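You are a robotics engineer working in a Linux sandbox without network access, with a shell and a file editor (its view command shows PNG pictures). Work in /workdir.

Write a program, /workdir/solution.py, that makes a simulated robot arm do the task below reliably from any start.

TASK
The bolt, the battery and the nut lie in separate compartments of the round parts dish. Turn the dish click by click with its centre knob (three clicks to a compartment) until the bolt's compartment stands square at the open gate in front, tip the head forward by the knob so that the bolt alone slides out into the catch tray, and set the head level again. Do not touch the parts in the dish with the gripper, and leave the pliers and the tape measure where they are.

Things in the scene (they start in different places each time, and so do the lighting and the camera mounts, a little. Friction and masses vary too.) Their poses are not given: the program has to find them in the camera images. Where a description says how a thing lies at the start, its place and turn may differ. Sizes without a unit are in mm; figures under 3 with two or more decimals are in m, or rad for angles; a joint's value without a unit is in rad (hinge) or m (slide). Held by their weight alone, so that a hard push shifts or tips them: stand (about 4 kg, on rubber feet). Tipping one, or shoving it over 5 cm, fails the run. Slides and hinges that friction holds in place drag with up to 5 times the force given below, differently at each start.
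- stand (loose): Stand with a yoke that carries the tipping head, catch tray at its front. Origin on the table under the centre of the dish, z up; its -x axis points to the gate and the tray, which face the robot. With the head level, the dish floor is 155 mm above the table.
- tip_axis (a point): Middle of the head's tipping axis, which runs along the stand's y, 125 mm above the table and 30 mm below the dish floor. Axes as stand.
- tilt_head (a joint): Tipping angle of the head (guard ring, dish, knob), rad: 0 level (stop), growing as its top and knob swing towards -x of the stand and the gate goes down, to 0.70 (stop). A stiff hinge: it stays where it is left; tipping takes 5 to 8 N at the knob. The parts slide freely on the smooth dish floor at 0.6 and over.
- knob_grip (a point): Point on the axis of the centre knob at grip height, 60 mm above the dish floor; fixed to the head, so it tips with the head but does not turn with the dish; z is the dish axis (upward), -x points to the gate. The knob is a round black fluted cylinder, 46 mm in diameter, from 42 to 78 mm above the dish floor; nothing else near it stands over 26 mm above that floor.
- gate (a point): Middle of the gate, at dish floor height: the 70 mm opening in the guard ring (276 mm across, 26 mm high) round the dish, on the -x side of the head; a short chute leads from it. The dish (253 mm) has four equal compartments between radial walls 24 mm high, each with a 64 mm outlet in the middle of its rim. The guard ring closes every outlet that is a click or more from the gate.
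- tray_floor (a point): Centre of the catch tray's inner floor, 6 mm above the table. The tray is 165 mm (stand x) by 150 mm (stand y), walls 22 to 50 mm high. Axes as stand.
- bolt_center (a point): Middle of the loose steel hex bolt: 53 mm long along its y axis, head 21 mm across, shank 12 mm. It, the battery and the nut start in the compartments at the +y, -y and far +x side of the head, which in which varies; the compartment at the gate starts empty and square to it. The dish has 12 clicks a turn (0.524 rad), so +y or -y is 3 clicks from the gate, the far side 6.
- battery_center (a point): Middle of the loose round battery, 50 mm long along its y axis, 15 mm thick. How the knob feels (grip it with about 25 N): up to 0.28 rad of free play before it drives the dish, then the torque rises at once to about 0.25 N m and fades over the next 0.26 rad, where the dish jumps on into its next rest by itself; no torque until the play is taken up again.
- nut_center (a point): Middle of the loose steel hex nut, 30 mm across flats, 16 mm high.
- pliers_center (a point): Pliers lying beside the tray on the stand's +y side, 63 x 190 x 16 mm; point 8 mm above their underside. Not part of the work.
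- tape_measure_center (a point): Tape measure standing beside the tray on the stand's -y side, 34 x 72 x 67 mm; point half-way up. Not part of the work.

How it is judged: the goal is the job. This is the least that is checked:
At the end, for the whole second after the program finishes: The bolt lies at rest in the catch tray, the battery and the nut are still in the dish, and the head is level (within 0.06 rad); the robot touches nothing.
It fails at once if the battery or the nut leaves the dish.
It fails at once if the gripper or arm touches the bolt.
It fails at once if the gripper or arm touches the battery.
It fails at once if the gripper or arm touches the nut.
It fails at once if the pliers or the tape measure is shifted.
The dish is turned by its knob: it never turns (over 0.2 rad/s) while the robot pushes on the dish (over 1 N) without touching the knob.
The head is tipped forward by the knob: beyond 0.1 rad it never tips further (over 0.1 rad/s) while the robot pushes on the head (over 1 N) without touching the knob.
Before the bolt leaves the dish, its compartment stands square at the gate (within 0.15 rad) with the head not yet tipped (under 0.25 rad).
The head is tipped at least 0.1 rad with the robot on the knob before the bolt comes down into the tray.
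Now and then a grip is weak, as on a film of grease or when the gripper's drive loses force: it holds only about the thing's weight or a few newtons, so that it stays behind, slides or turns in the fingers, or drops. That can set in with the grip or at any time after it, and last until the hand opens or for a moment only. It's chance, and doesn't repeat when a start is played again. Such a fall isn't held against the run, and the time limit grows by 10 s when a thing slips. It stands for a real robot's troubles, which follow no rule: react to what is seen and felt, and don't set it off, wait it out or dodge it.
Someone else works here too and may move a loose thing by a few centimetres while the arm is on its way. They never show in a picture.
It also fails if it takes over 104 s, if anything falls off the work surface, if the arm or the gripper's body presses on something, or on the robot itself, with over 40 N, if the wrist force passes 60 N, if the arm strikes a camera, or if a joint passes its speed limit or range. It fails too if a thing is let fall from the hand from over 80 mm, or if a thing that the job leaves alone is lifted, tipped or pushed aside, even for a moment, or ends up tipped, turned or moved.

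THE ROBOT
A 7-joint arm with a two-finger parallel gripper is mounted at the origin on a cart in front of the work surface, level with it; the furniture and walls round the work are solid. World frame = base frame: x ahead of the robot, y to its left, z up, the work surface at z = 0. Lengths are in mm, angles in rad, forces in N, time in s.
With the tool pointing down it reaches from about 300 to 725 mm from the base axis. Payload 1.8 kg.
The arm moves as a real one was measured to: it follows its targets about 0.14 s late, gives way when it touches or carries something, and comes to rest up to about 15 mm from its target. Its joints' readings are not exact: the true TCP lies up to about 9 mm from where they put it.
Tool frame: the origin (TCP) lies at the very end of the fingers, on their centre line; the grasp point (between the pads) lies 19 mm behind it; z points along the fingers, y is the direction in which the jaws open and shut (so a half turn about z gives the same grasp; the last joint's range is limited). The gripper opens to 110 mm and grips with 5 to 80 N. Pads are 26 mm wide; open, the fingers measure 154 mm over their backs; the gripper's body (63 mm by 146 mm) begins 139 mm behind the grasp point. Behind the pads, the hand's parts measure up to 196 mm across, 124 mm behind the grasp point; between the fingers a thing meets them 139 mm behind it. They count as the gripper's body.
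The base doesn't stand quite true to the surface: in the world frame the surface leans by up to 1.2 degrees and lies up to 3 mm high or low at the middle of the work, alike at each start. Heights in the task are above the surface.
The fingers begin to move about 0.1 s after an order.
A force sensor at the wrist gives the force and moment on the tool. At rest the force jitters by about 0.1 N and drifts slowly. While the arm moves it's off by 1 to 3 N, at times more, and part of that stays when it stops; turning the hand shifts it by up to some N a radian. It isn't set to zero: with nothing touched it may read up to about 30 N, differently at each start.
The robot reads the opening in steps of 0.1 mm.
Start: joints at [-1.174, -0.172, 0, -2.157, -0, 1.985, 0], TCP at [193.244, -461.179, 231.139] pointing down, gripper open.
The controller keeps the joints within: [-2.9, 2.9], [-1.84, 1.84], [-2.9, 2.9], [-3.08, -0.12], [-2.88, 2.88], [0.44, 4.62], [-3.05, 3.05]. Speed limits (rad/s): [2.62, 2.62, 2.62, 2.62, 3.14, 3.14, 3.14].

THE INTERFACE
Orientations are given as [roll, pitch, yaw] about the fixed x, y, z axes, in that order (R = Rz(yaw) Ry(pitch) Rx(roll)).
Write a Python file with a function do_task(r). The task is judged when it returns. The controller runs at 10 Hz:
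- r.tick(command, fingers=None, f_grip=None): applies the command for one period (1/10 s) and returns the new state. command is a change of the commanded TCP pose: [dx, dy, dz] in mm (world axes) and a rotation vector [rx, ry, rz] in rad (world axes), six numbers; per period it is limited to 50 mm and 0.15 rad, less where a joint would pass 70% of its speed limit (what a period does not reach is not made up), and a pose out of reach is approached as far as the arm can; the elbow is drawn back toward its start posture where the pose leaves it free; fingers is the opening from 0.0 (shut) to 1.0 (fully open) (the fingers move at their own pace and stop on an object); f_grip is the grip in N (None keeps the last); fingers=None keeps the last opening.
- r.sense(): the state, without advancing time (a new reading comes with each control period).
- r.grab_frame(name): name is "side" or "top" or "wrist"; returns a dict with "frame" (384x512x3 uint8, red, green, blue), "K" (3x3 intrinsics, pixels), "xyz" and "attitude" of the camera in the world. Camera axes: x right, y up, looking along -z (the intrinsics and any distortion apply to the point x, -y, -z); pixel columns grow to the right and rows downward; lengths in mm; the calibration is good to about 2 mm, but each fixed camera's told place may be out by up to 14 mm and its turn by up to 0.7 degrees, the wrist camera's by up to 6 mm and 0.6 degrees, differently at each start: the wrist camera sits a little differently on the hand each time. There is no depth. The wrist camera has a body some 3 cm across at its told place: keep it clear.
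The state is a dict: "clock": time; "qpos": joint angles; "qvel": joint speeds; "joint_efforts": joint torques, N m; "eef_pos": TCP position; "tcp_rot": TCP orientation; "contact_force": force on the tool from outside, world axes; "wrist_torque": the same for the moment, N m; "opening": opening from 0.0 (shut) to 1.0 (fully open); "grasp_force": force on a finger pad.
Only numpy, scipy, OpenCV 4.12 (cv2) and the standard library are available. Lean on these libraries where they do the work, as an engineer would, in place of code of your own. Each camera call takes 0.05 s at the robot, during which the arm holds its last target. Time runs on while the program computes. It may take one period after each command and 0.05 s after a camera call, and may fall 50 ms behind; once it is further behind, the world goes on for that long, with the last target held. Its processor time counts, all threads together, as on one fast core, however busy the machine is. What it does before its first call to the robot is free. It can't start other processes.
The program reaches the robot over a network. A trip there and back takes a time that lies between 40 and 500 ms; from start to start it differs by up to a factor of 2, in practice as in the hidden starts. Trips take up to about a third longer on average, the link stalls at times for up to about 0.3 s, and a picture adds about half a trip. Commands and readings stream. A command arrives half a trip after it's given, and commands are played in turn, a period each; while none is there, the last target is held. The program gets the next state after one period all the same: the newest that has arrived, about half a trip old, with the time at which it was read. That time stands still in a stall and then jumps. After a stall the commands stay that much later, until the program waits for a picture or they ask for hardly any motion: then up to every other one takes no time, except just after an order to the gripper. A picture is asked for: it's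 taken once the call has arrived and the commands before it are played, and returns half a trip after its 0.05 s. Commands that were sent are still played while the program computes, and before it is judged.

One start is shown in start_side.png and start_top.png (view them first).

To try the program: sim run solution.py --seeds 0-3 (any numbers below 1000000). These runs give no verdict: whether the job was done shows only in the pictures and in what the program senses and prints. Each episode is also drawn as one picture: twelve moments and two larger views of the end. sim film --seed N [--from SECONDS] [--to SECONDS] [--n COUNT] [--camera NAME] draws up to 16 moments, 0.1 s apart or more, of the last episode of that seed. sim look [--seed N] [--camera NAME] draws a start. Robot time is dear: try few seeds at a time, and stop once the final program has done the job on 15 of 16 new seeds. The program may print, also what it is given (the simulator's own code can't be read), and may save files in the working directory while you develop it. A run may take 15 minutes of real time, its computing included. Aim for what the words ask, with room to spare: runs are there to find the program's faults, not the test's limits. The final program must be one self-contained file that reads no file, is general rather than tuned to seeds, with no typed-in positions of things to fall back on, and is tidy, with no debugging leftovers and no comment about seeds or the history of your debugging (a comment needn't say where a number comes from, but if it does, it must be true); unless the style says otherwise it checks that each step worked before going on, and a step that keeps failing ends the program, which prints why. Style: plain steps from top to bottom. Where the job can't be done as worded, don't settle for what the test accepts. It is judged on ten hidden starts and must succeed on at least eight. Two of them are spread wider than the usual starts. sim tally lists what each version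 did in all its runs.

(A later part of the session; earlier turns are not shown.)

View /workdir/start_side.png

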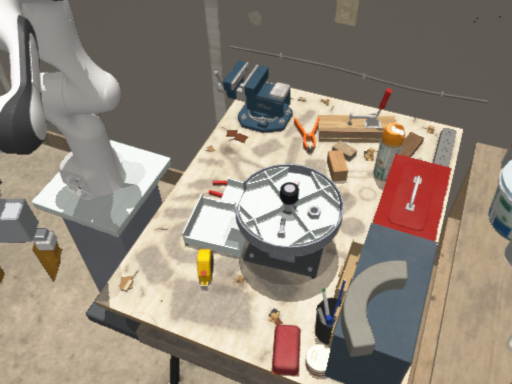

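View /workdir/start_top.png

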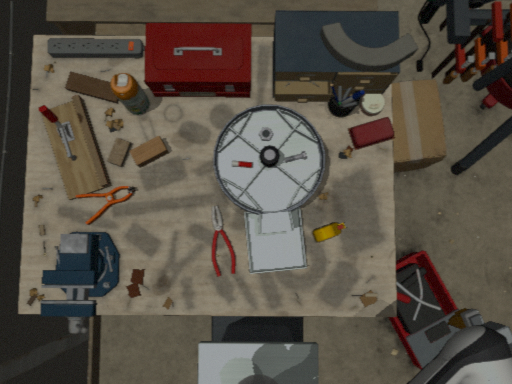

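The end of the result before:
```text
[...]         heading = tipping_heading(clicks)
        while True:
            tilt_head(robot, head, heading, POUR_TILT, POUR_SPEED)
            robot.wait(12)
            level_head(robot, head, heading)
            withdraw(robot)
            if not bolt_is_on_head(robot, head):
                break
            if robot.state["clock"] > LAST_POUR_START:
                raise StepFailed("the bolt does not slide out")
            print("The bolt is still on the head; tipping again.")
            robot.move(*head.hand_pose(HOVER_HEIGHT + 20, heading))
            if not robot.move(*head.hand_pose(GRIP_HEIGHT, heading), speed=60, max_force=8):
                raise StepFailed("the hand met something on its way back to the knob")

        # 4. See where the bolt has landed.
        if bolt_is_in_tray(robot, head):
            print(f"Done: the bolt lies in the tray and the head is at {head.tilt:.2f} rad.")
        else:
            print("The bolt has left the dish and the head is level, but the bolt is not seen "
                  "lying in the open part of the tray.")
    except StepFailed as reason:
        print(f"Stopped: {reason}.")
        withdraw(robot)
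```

```bash
cd /workdir; sim run solution.py --seeds 100-107 | tee final1.txt
```

```text
seed 100: ran (45.79 s, 0.78 s of it while the program computed)
  peaks (forces smoothed over 0.04 s; joint_speed as a share of its limit): {'wrist_N': 11.78, 'joint_speed': 0.39}
  printed:
    Clicks to bring the bolt to the gate: -3.
    Done: the bolt lies in the tray and the head is at -0.01 rad.
seed 101: ran (49.91 s, 0.73 s of it while the program computed)
  peaks (forces smoothed over 0.04 s; joint_speed as a share of its limit): {'wrist_N': 11.86, 'joint_speed': 0.4}
  printed:
    Clicks to bring the bolt to the gate: +6.
    Done: the bolt lies in the tray and the head is at 0.00 rad.
seed 102: ran (45.73 s, 0.78 s of it while the program computed)
  peaks (forces smoothed over 0.04 s; joint_speed as a share of its limit): {'wrist_N': 10.05, 'joint_speed': 0.39}
  printed:
    Clicks to bring the bolt to the gate: -3.
    Done: the bolt lies in the tray and the head is at -0.01 rad.
seed 103: ran (43.41 s, 0.8 s of it while the program computed)
  peaks (forces smoothed over 0.04 s; joint_speed as a share of its limit): {'wrist_N': 11.09, 'joint_speed': 0.41}
  printed:
    Clicks to bring the bolt to the gate: +3.
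    Done: the bolt lies in the tray and the head is at 0.00 rad.
seed 104: ran (44.05 s, 0.75 s of it while the program computed)
  peaks (forces smoothed over 0.04 s; joint_speed as a share of its limit): {'wrist_N': 10.25, 'joint_speed': 0.4}
  printed:
    Clicks to bring the bolt to the gate: -3.
    Done: the bolt lies in the tray and the head is at -0.01 rad.
seed 105: ran (47.8 s, 0.8 s of it while the program computed)
  peaks (forces smoothed over 0.04 s; joint_speed as a share of its limit): {'wrist_N': 9.96, 'joint_speed': 0.4}
  printed:
    Clicks to bring the bolt to the gate: -6.
    Done: the bolt lies in the tray and the head is at -0.00 rad.
seed 106: ran (45.48 s, 0.74 s of it while the program computed)
  peaks (forces smoothed over 0.04 s; joint_speed as a share of its limit): {'wrist_N': 9.46, 'joint_speed': 0.39}
  printed:
    Clicks to bring the bolt to the gate: -3.
    Done: the bolt lies in the tray and the head is at 0.00 rad.
seed 107: ran (41.7 s, 0.76 s of it while the program computed)
  peaks (forces smoothed over 0.04 s; joint_speed as a share of its limit): {'wrist_N': 11.12, 'joint_speed': 0.4}
  printed:
    Clicks to bring the bolt to the gate: +3.
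    Done: the bolt lies in the tray and the head is at -0.01 rad.
seed 100 drawn, picture: /workdir/pics/film_41_100.png
seed 101 drawn, picture: /workdir/pics/film_41_101.png
seed 102 drawn, picture: /workdir/pics/film_41_102.png
seed 103 drawn, picture: /workdir/pics/film_41_103.png
seed 104 drawn, picture: /workdir/pics/film_41_104.png
seed 105 drawn, picture: /workdir/pics/film_41_105.png
seed 106 drawn, picture: /workdir/pics/film_41_106.png
seed 107 drawn, picture: /workdir/pics/film_41_107.png
8 run
```

```bash
cd /workdir; cat > ends.py <<'E'
import cv2,numpy as np,re,sys
fs=re.findall(r'picture: (\S+)',open(sys.argv[1]).read())
t=[]
for f in fs:
    im=cv2.imread(f);e=im[675:];t.append(np.hstack([e[:300,120:480],e[60:360,760:1120]]))
    cv2.putText(t[-1],f[-7:-4],(5,290),0,.8,(0,255,255),2)
cv2.imwrite('v.png',np.vstack([np.hstack(t[i:i+2]) for i in range(0,len(t),2)]))
E
python3 ends.py final1.txt
```

View /workdir/v.png

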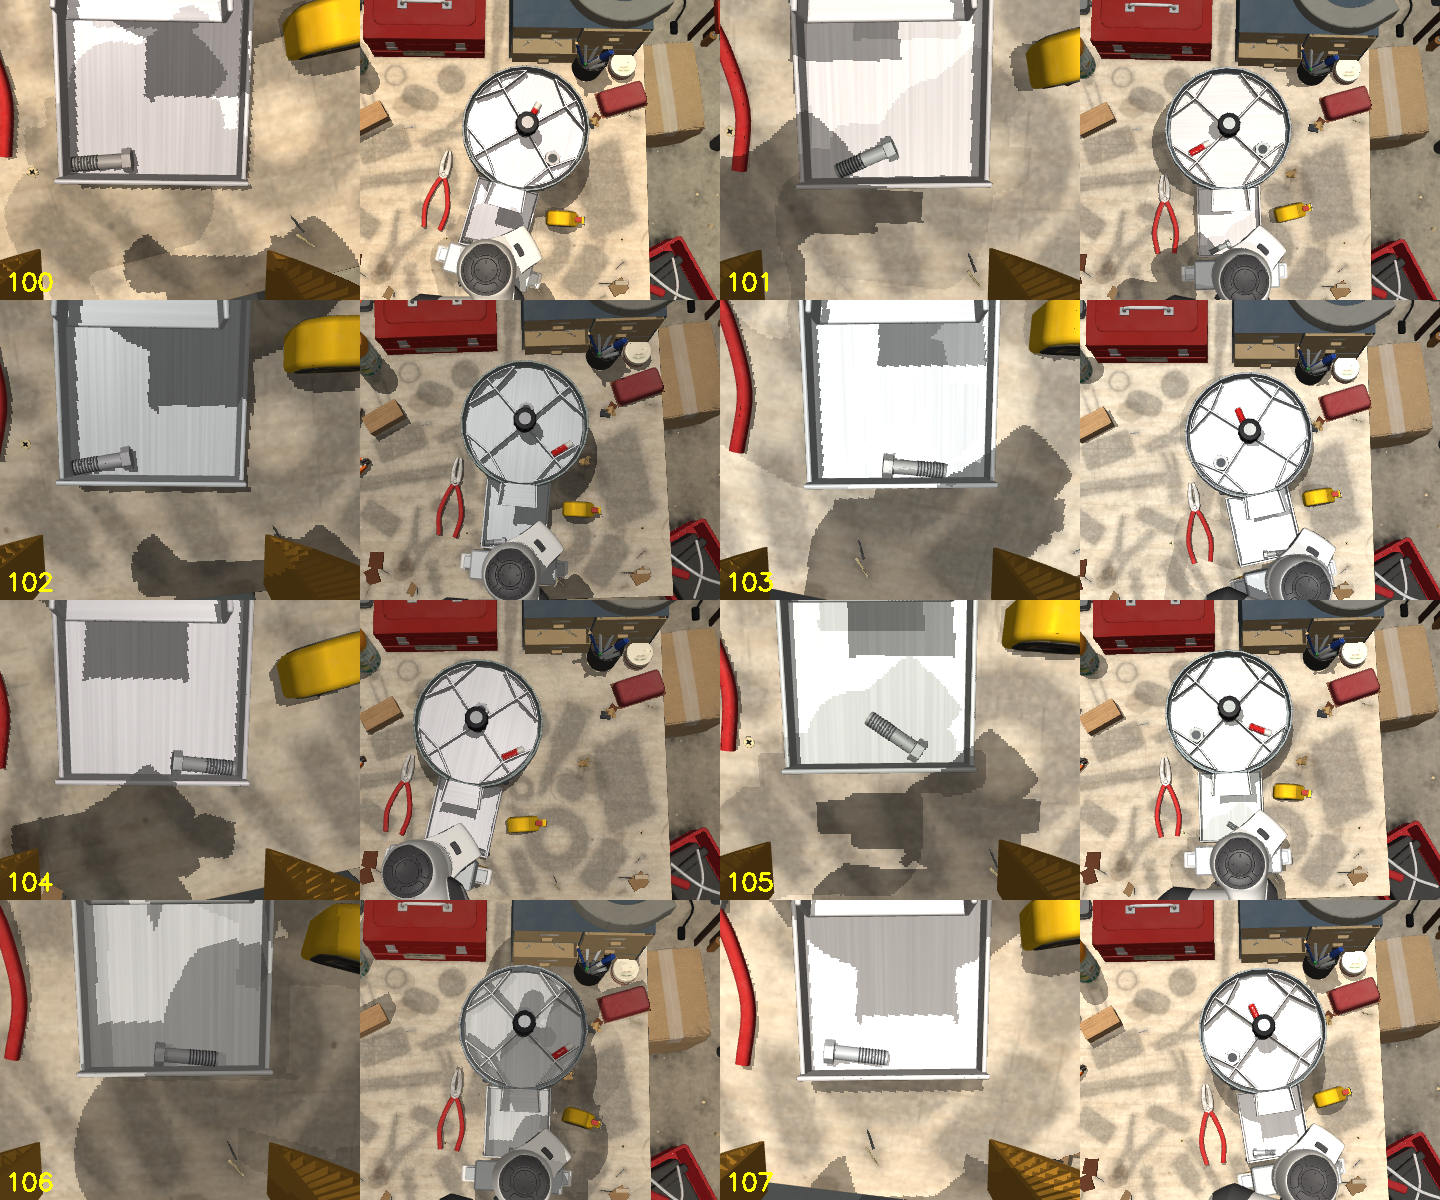

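```bash
cd /workdir; for s in 102 104 106; do sim film --seed $s --from 35.5 --to 38.5 --n 4 --camera wrist; done | tee nut.txt; python3 - <<'E'
import cv2,numpy as np,re
cv2.imwrite('v2.png',np.vstack([cv2.imread(f) for f in re.findall(r'picture: (\S+)',open('nut.txt').read())]))
E
sim run solution.py --seeds 108-115 | tee final2.txt | grep -v drawn; python3 ends.py final2.txt
```

View /workdir/v2.png

View /workdir/v.png

```text
picture: /workdir/pics/part_3_102.png
picture: /workdir/pics/part_4_104.png
picture: /workdir/pics/part_5_106.png
seed 108: ran (44.93 s, 0.8 s of it while the program computed)
  peaks (forces smoothed over 0.04 s; joint_speed as a share of its limit): {'wrist_N': 10.47, 'joint_speed': 0.42}
  printed:
    Clicks to bring the bolt to the gate: +3.
    Done: the bolt lies in the tray and the head is at -0.00 rad.
seed 109: ran (48.43 s, 0.8 s of it while the program computed)
  peaks (forces smoothed over 0.04 s; joint_speed as a share of its limit): {'wrist_N': 10.67, 'joint_speed': 0.39}
  printed:
    Clicks to bring the bolt to the gate: +3.
    The dish did not follow the hand; gripping again.
    Done: the bolt lies in the tray and the head is at 0.00 rad.
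seed 110: ran (44.26 s, 0.82 s of it while the program computed)
  peaks (forces smoothed over 0.04 s; joint_speed as a share of its limit): {'wrist_N': 10.41, 'joint_speed': 0.37}
  printed:
    Clicks to bring the bolt to the gate: -3.
    Done: the bolt lies in the tray and the head is at 0.00 rad.
seed 111: ran (50.49 s, 0.76 s of it while the program computed)
  peaks (forces smoothed over 0.04 s; joint_speed as a share of its limit): {'wrist_N': 12.22, 'joint_speed': 0.39}
  printed:
    Clicks to bring the bolt to the gate: +6.
    Done: the bolt lies in the tray and the head is at -0.00 rad.
seed 112: ran (43.08 s, 0.76 s of it while the program computed)
  peaks (forces smoothed over 0.04 s; joint_speed as a share of its limit): {'wrist_N': 9.22, 'joint_speed': 0.37}
  printed:
    Clicks to bring the bolt to the gate: -3.
    Done: the bolt lies in the tray and the head is at -0.01 rad.
seed 113: ran (49.15 s, 0.77 s of it while the program computed)
  peaks (forces smoothed over 0.04 s; joint_speed as a share of its limit): {'wrist_N': 12.41, 'joint_speed': 0.38}
  printed:
    Clicks to bring the bolt to the gate: -6.
    Done: the bolt lies in the tray and the head is at -0.01 rad.
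seed 114: ran (42.55 s, 0.78 s of it while the program computed)
  peaks (forces smoothed over 0.04 s; joint_speed as a share of its limit): {'wrist_N': 11.14, 'joint_speed': 0.42}
  printed:
    Clicks to bring the bolt to the gate: -3.
    Done: the bolt lies in the tray and the head is at 0.00 rad.
seed 115: ran (57.53 s, 0.77 s of it while the program computed)
  peaks (forces smoothed over 0.04 s; joint_speed as a share of its limit): {'wrist_N': 11.81, 'joint_speed': 0.41}
  printed:
    Clicks to bring the bolt to the gate: +6.
    The dish did not follow the hand; gripping again.
    Done: the bolt lies in the tray and the head is at -0.01 rad.
8 run
```

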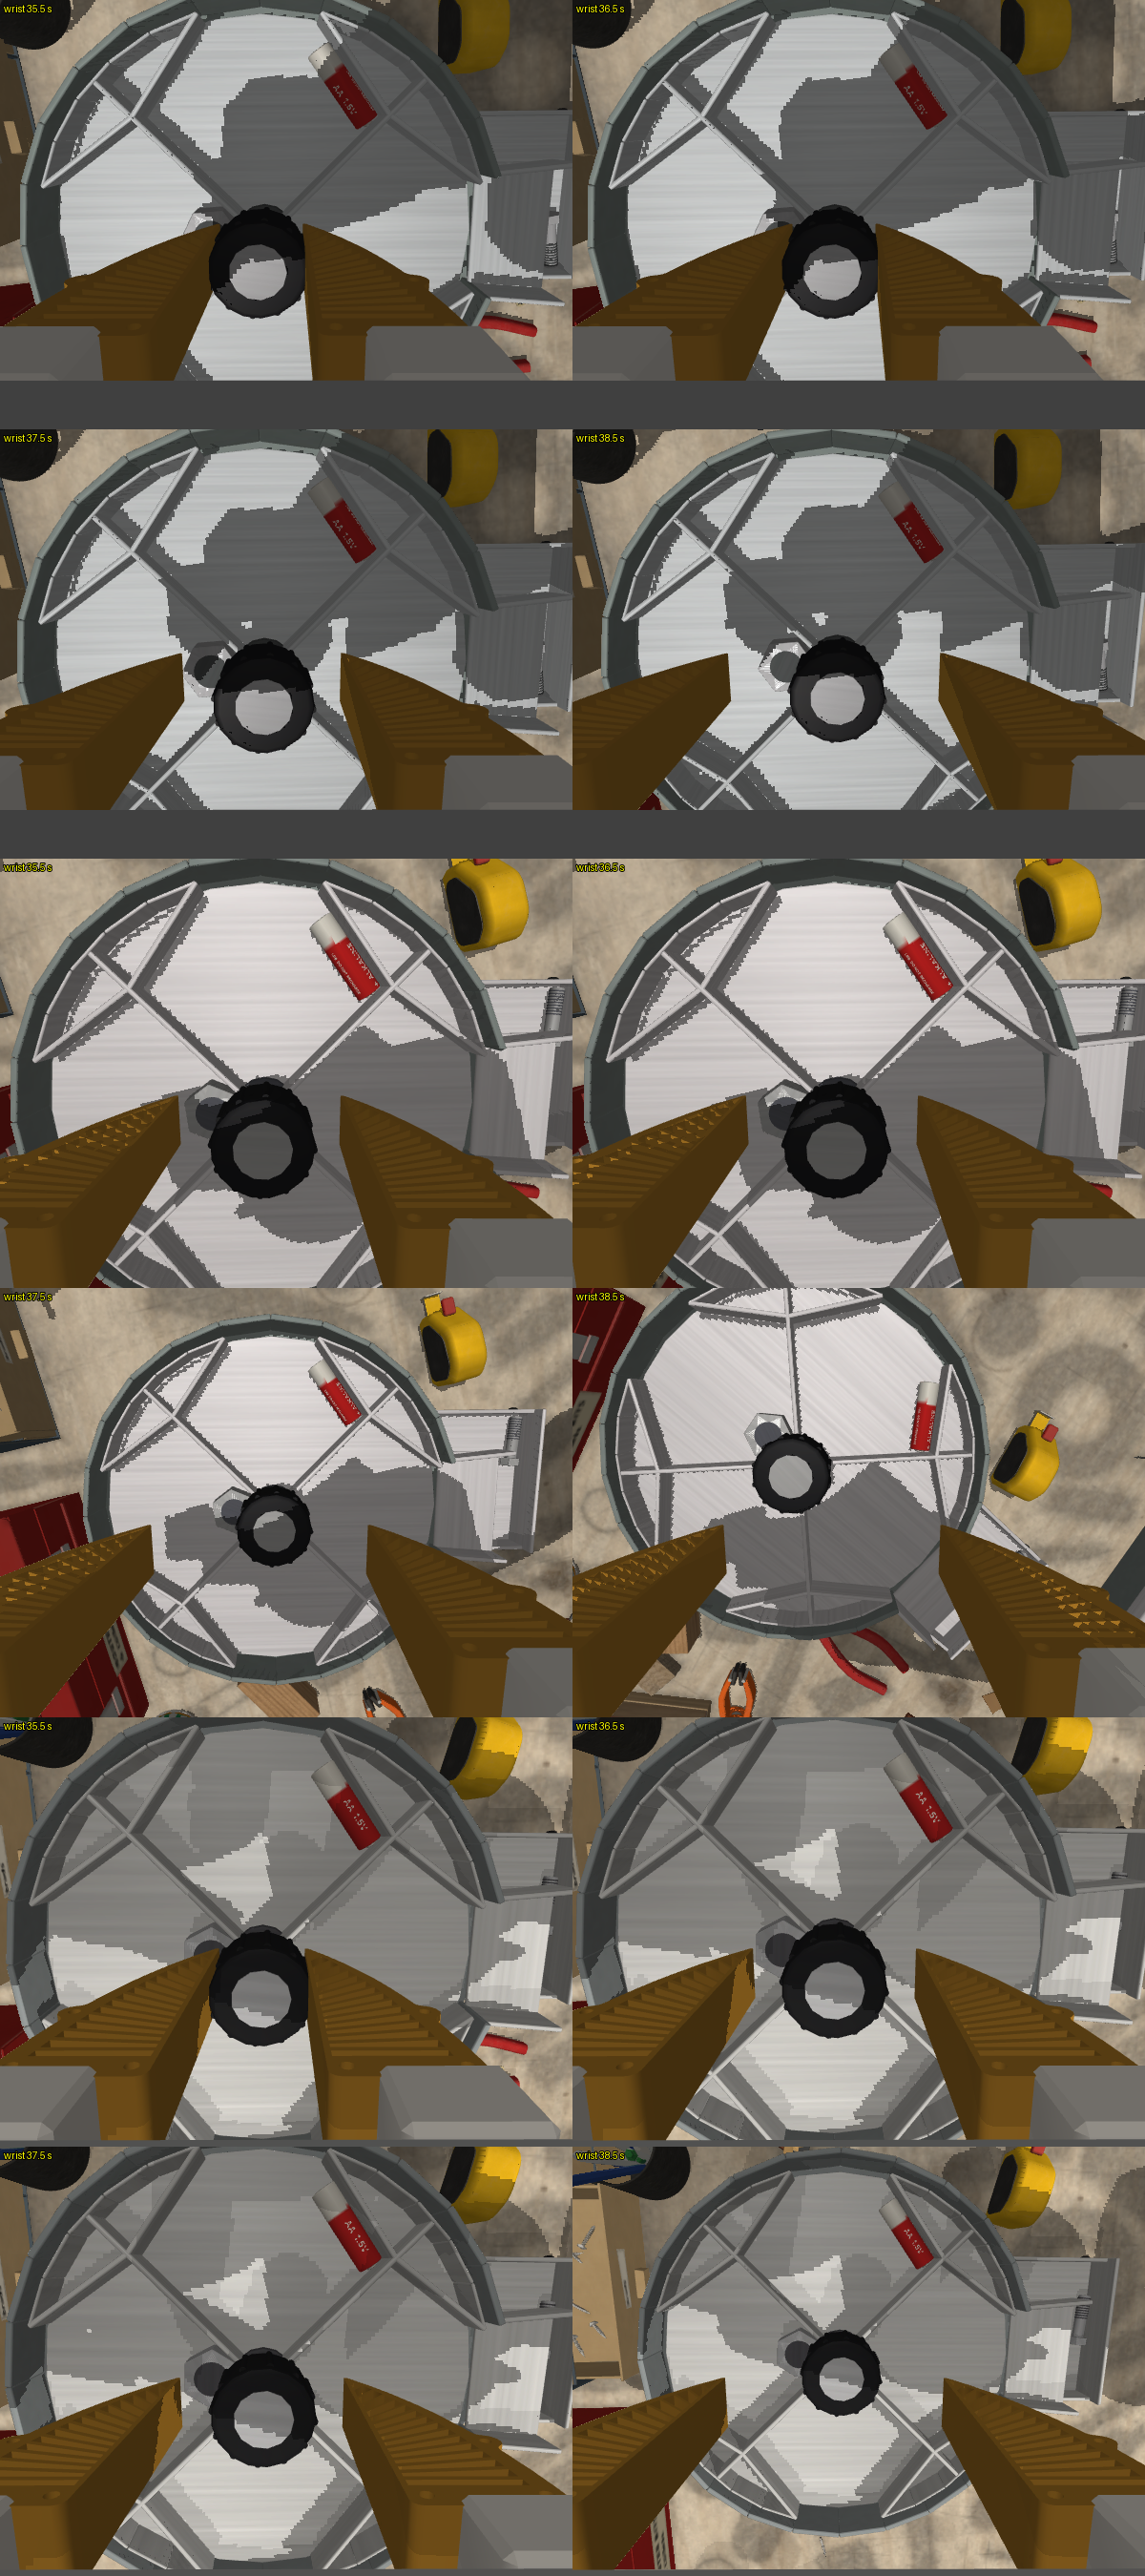

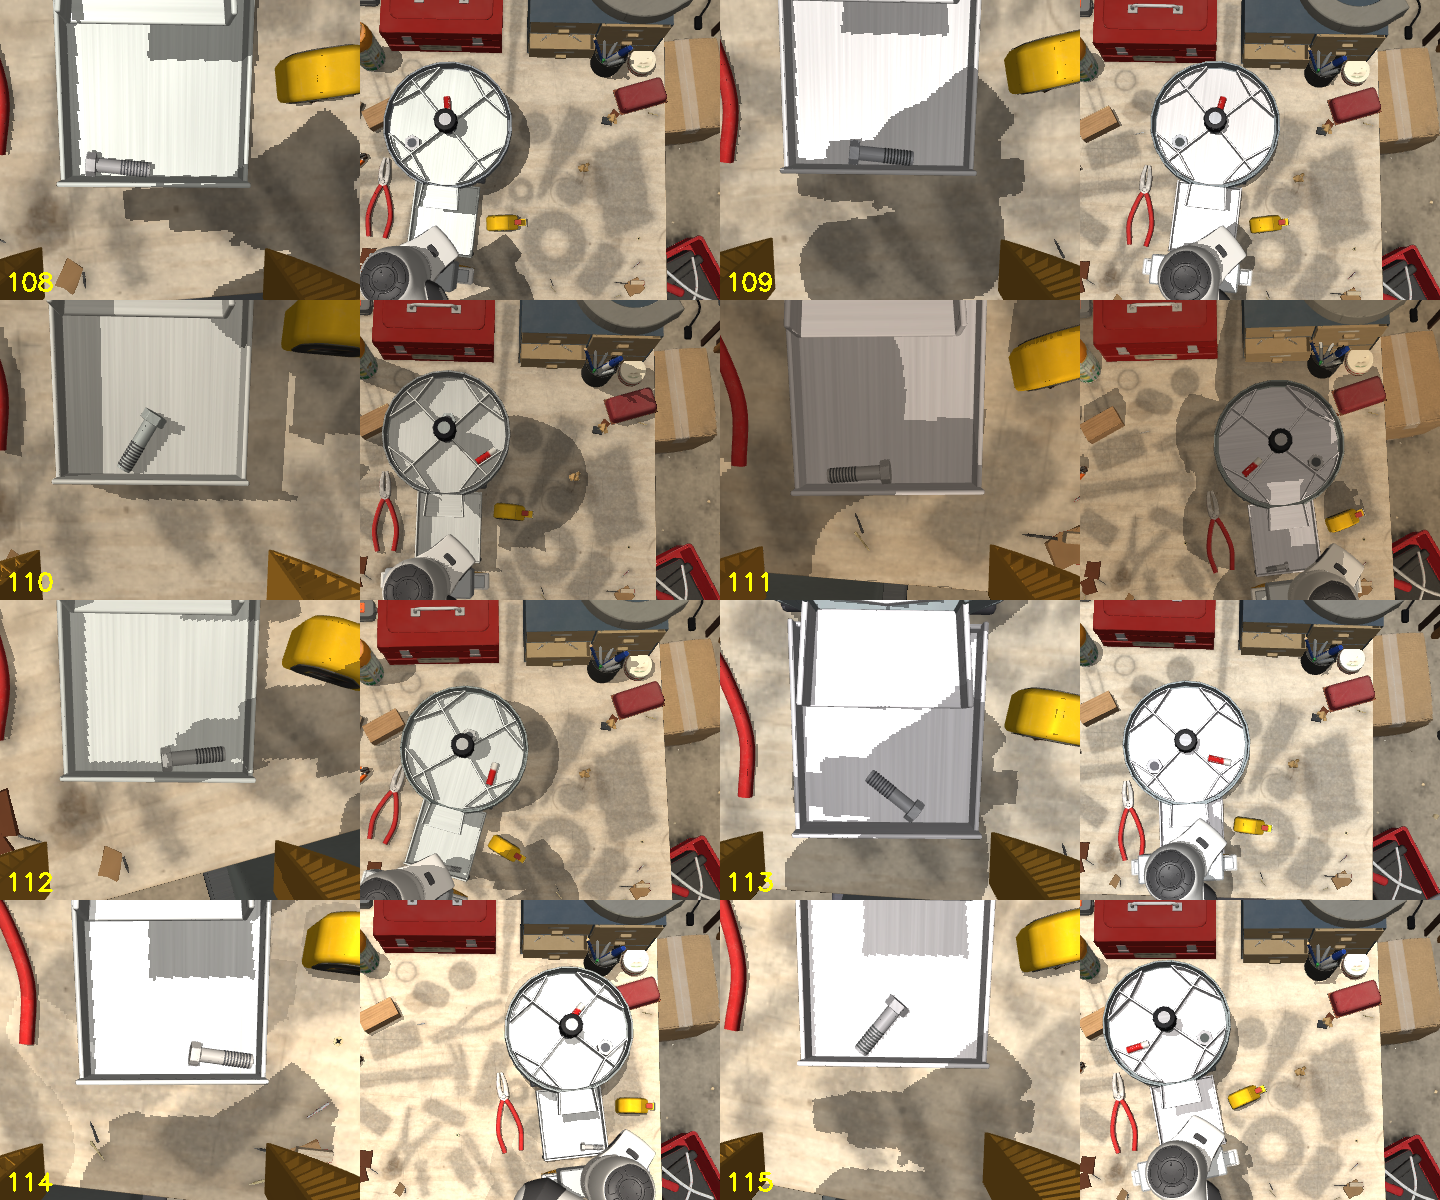

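```bash
cd /workdir; for s in 110 112; do sim film --seed $s --from 36 --to 37.5 --n 2 --camera wrist; done > nut.txt; python3 - <<'E'
import cv2,numpy as np,re
cv2.imwrite('v2.png',np.vstack([cv2.imread(f) for f in re.findall(r'picture: (\S+)',open('nut.txt').read())]))
E
sim tally; grep -n 'DBG\|seed' solution.py
```

View /workdir/v2.png

```text
version 1, probe0.py: 4 runs, on seeds 0-3; peak wrist force 0 N, highest fall 0 mm, largest shift of a thing to be left alone 0 mm
version 2, probe1.py: 2 runs, on seeds 0-1; peak wrist force 2 N, highest fall 0 mm, largest shift of a thing to be left alone 0 mm
version 3, logged.py: 2 runs, on seeds 0-1; peak wrist force 11 N, highest fall 46 mm, largest shift of a thing to be left alone 0 mm
version 4, logged.py: 4 runs, on seeds 2-5; peak wrist force 20 N, highest fall 78 mm, largest shift of a thing to be left alone 0 mm
version 5, logged.py: 6 runs, on seeds 2,4,6-9; peak wrist force 46 N, highest fall 79 mm, largest shift of a thing to be left alone 0 mm
version 6, logged.py: 6 runs, on seeds 7,10-14; peak wrist force 10 N, highest fall 41 mm, largest shift of a thing to be left alone 0 mm
version 7, logged.py: 6 runs, on seeds 7,10,15-18; peak wrist force 11 N, highest fall 27 mm, largest shift of a thing to be left alone 0 mm
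version 8, logged.py: 2 runs, on seeds 19-20; peak wrist force 11 N, highest fall 41 mm, largest shift of a thing to be left alone 0 mm
version 9, logged.py: 1 runs, on seeds 21; peak wrist force 13 N, highest fall 23 mm, largest shift of a thing to be left alone 0 mm
version 10, solution.py as it stands: 16 runs, on seeds 100-115; peak wrist force 12 N, highest fall 35 mm, largest shift of a thing to be left alone 0 mm
```

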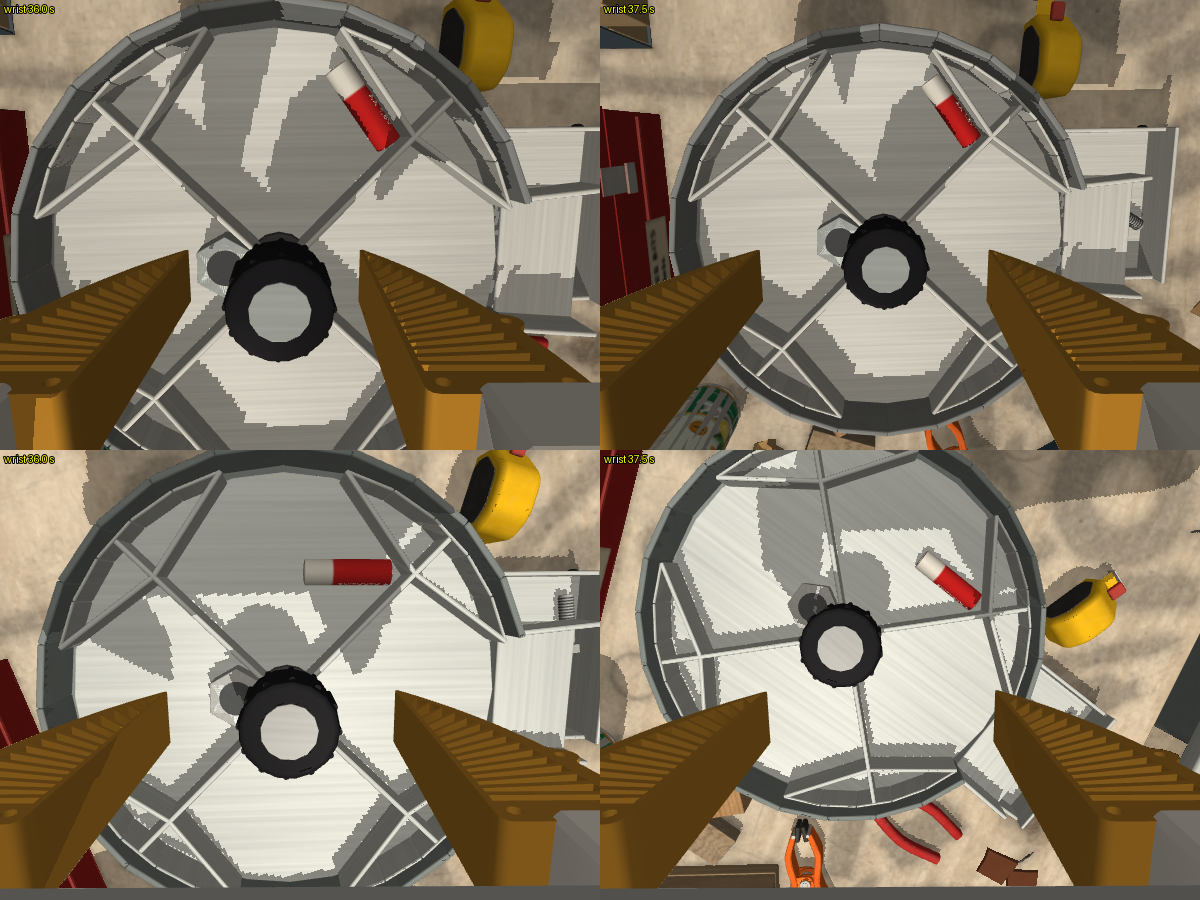

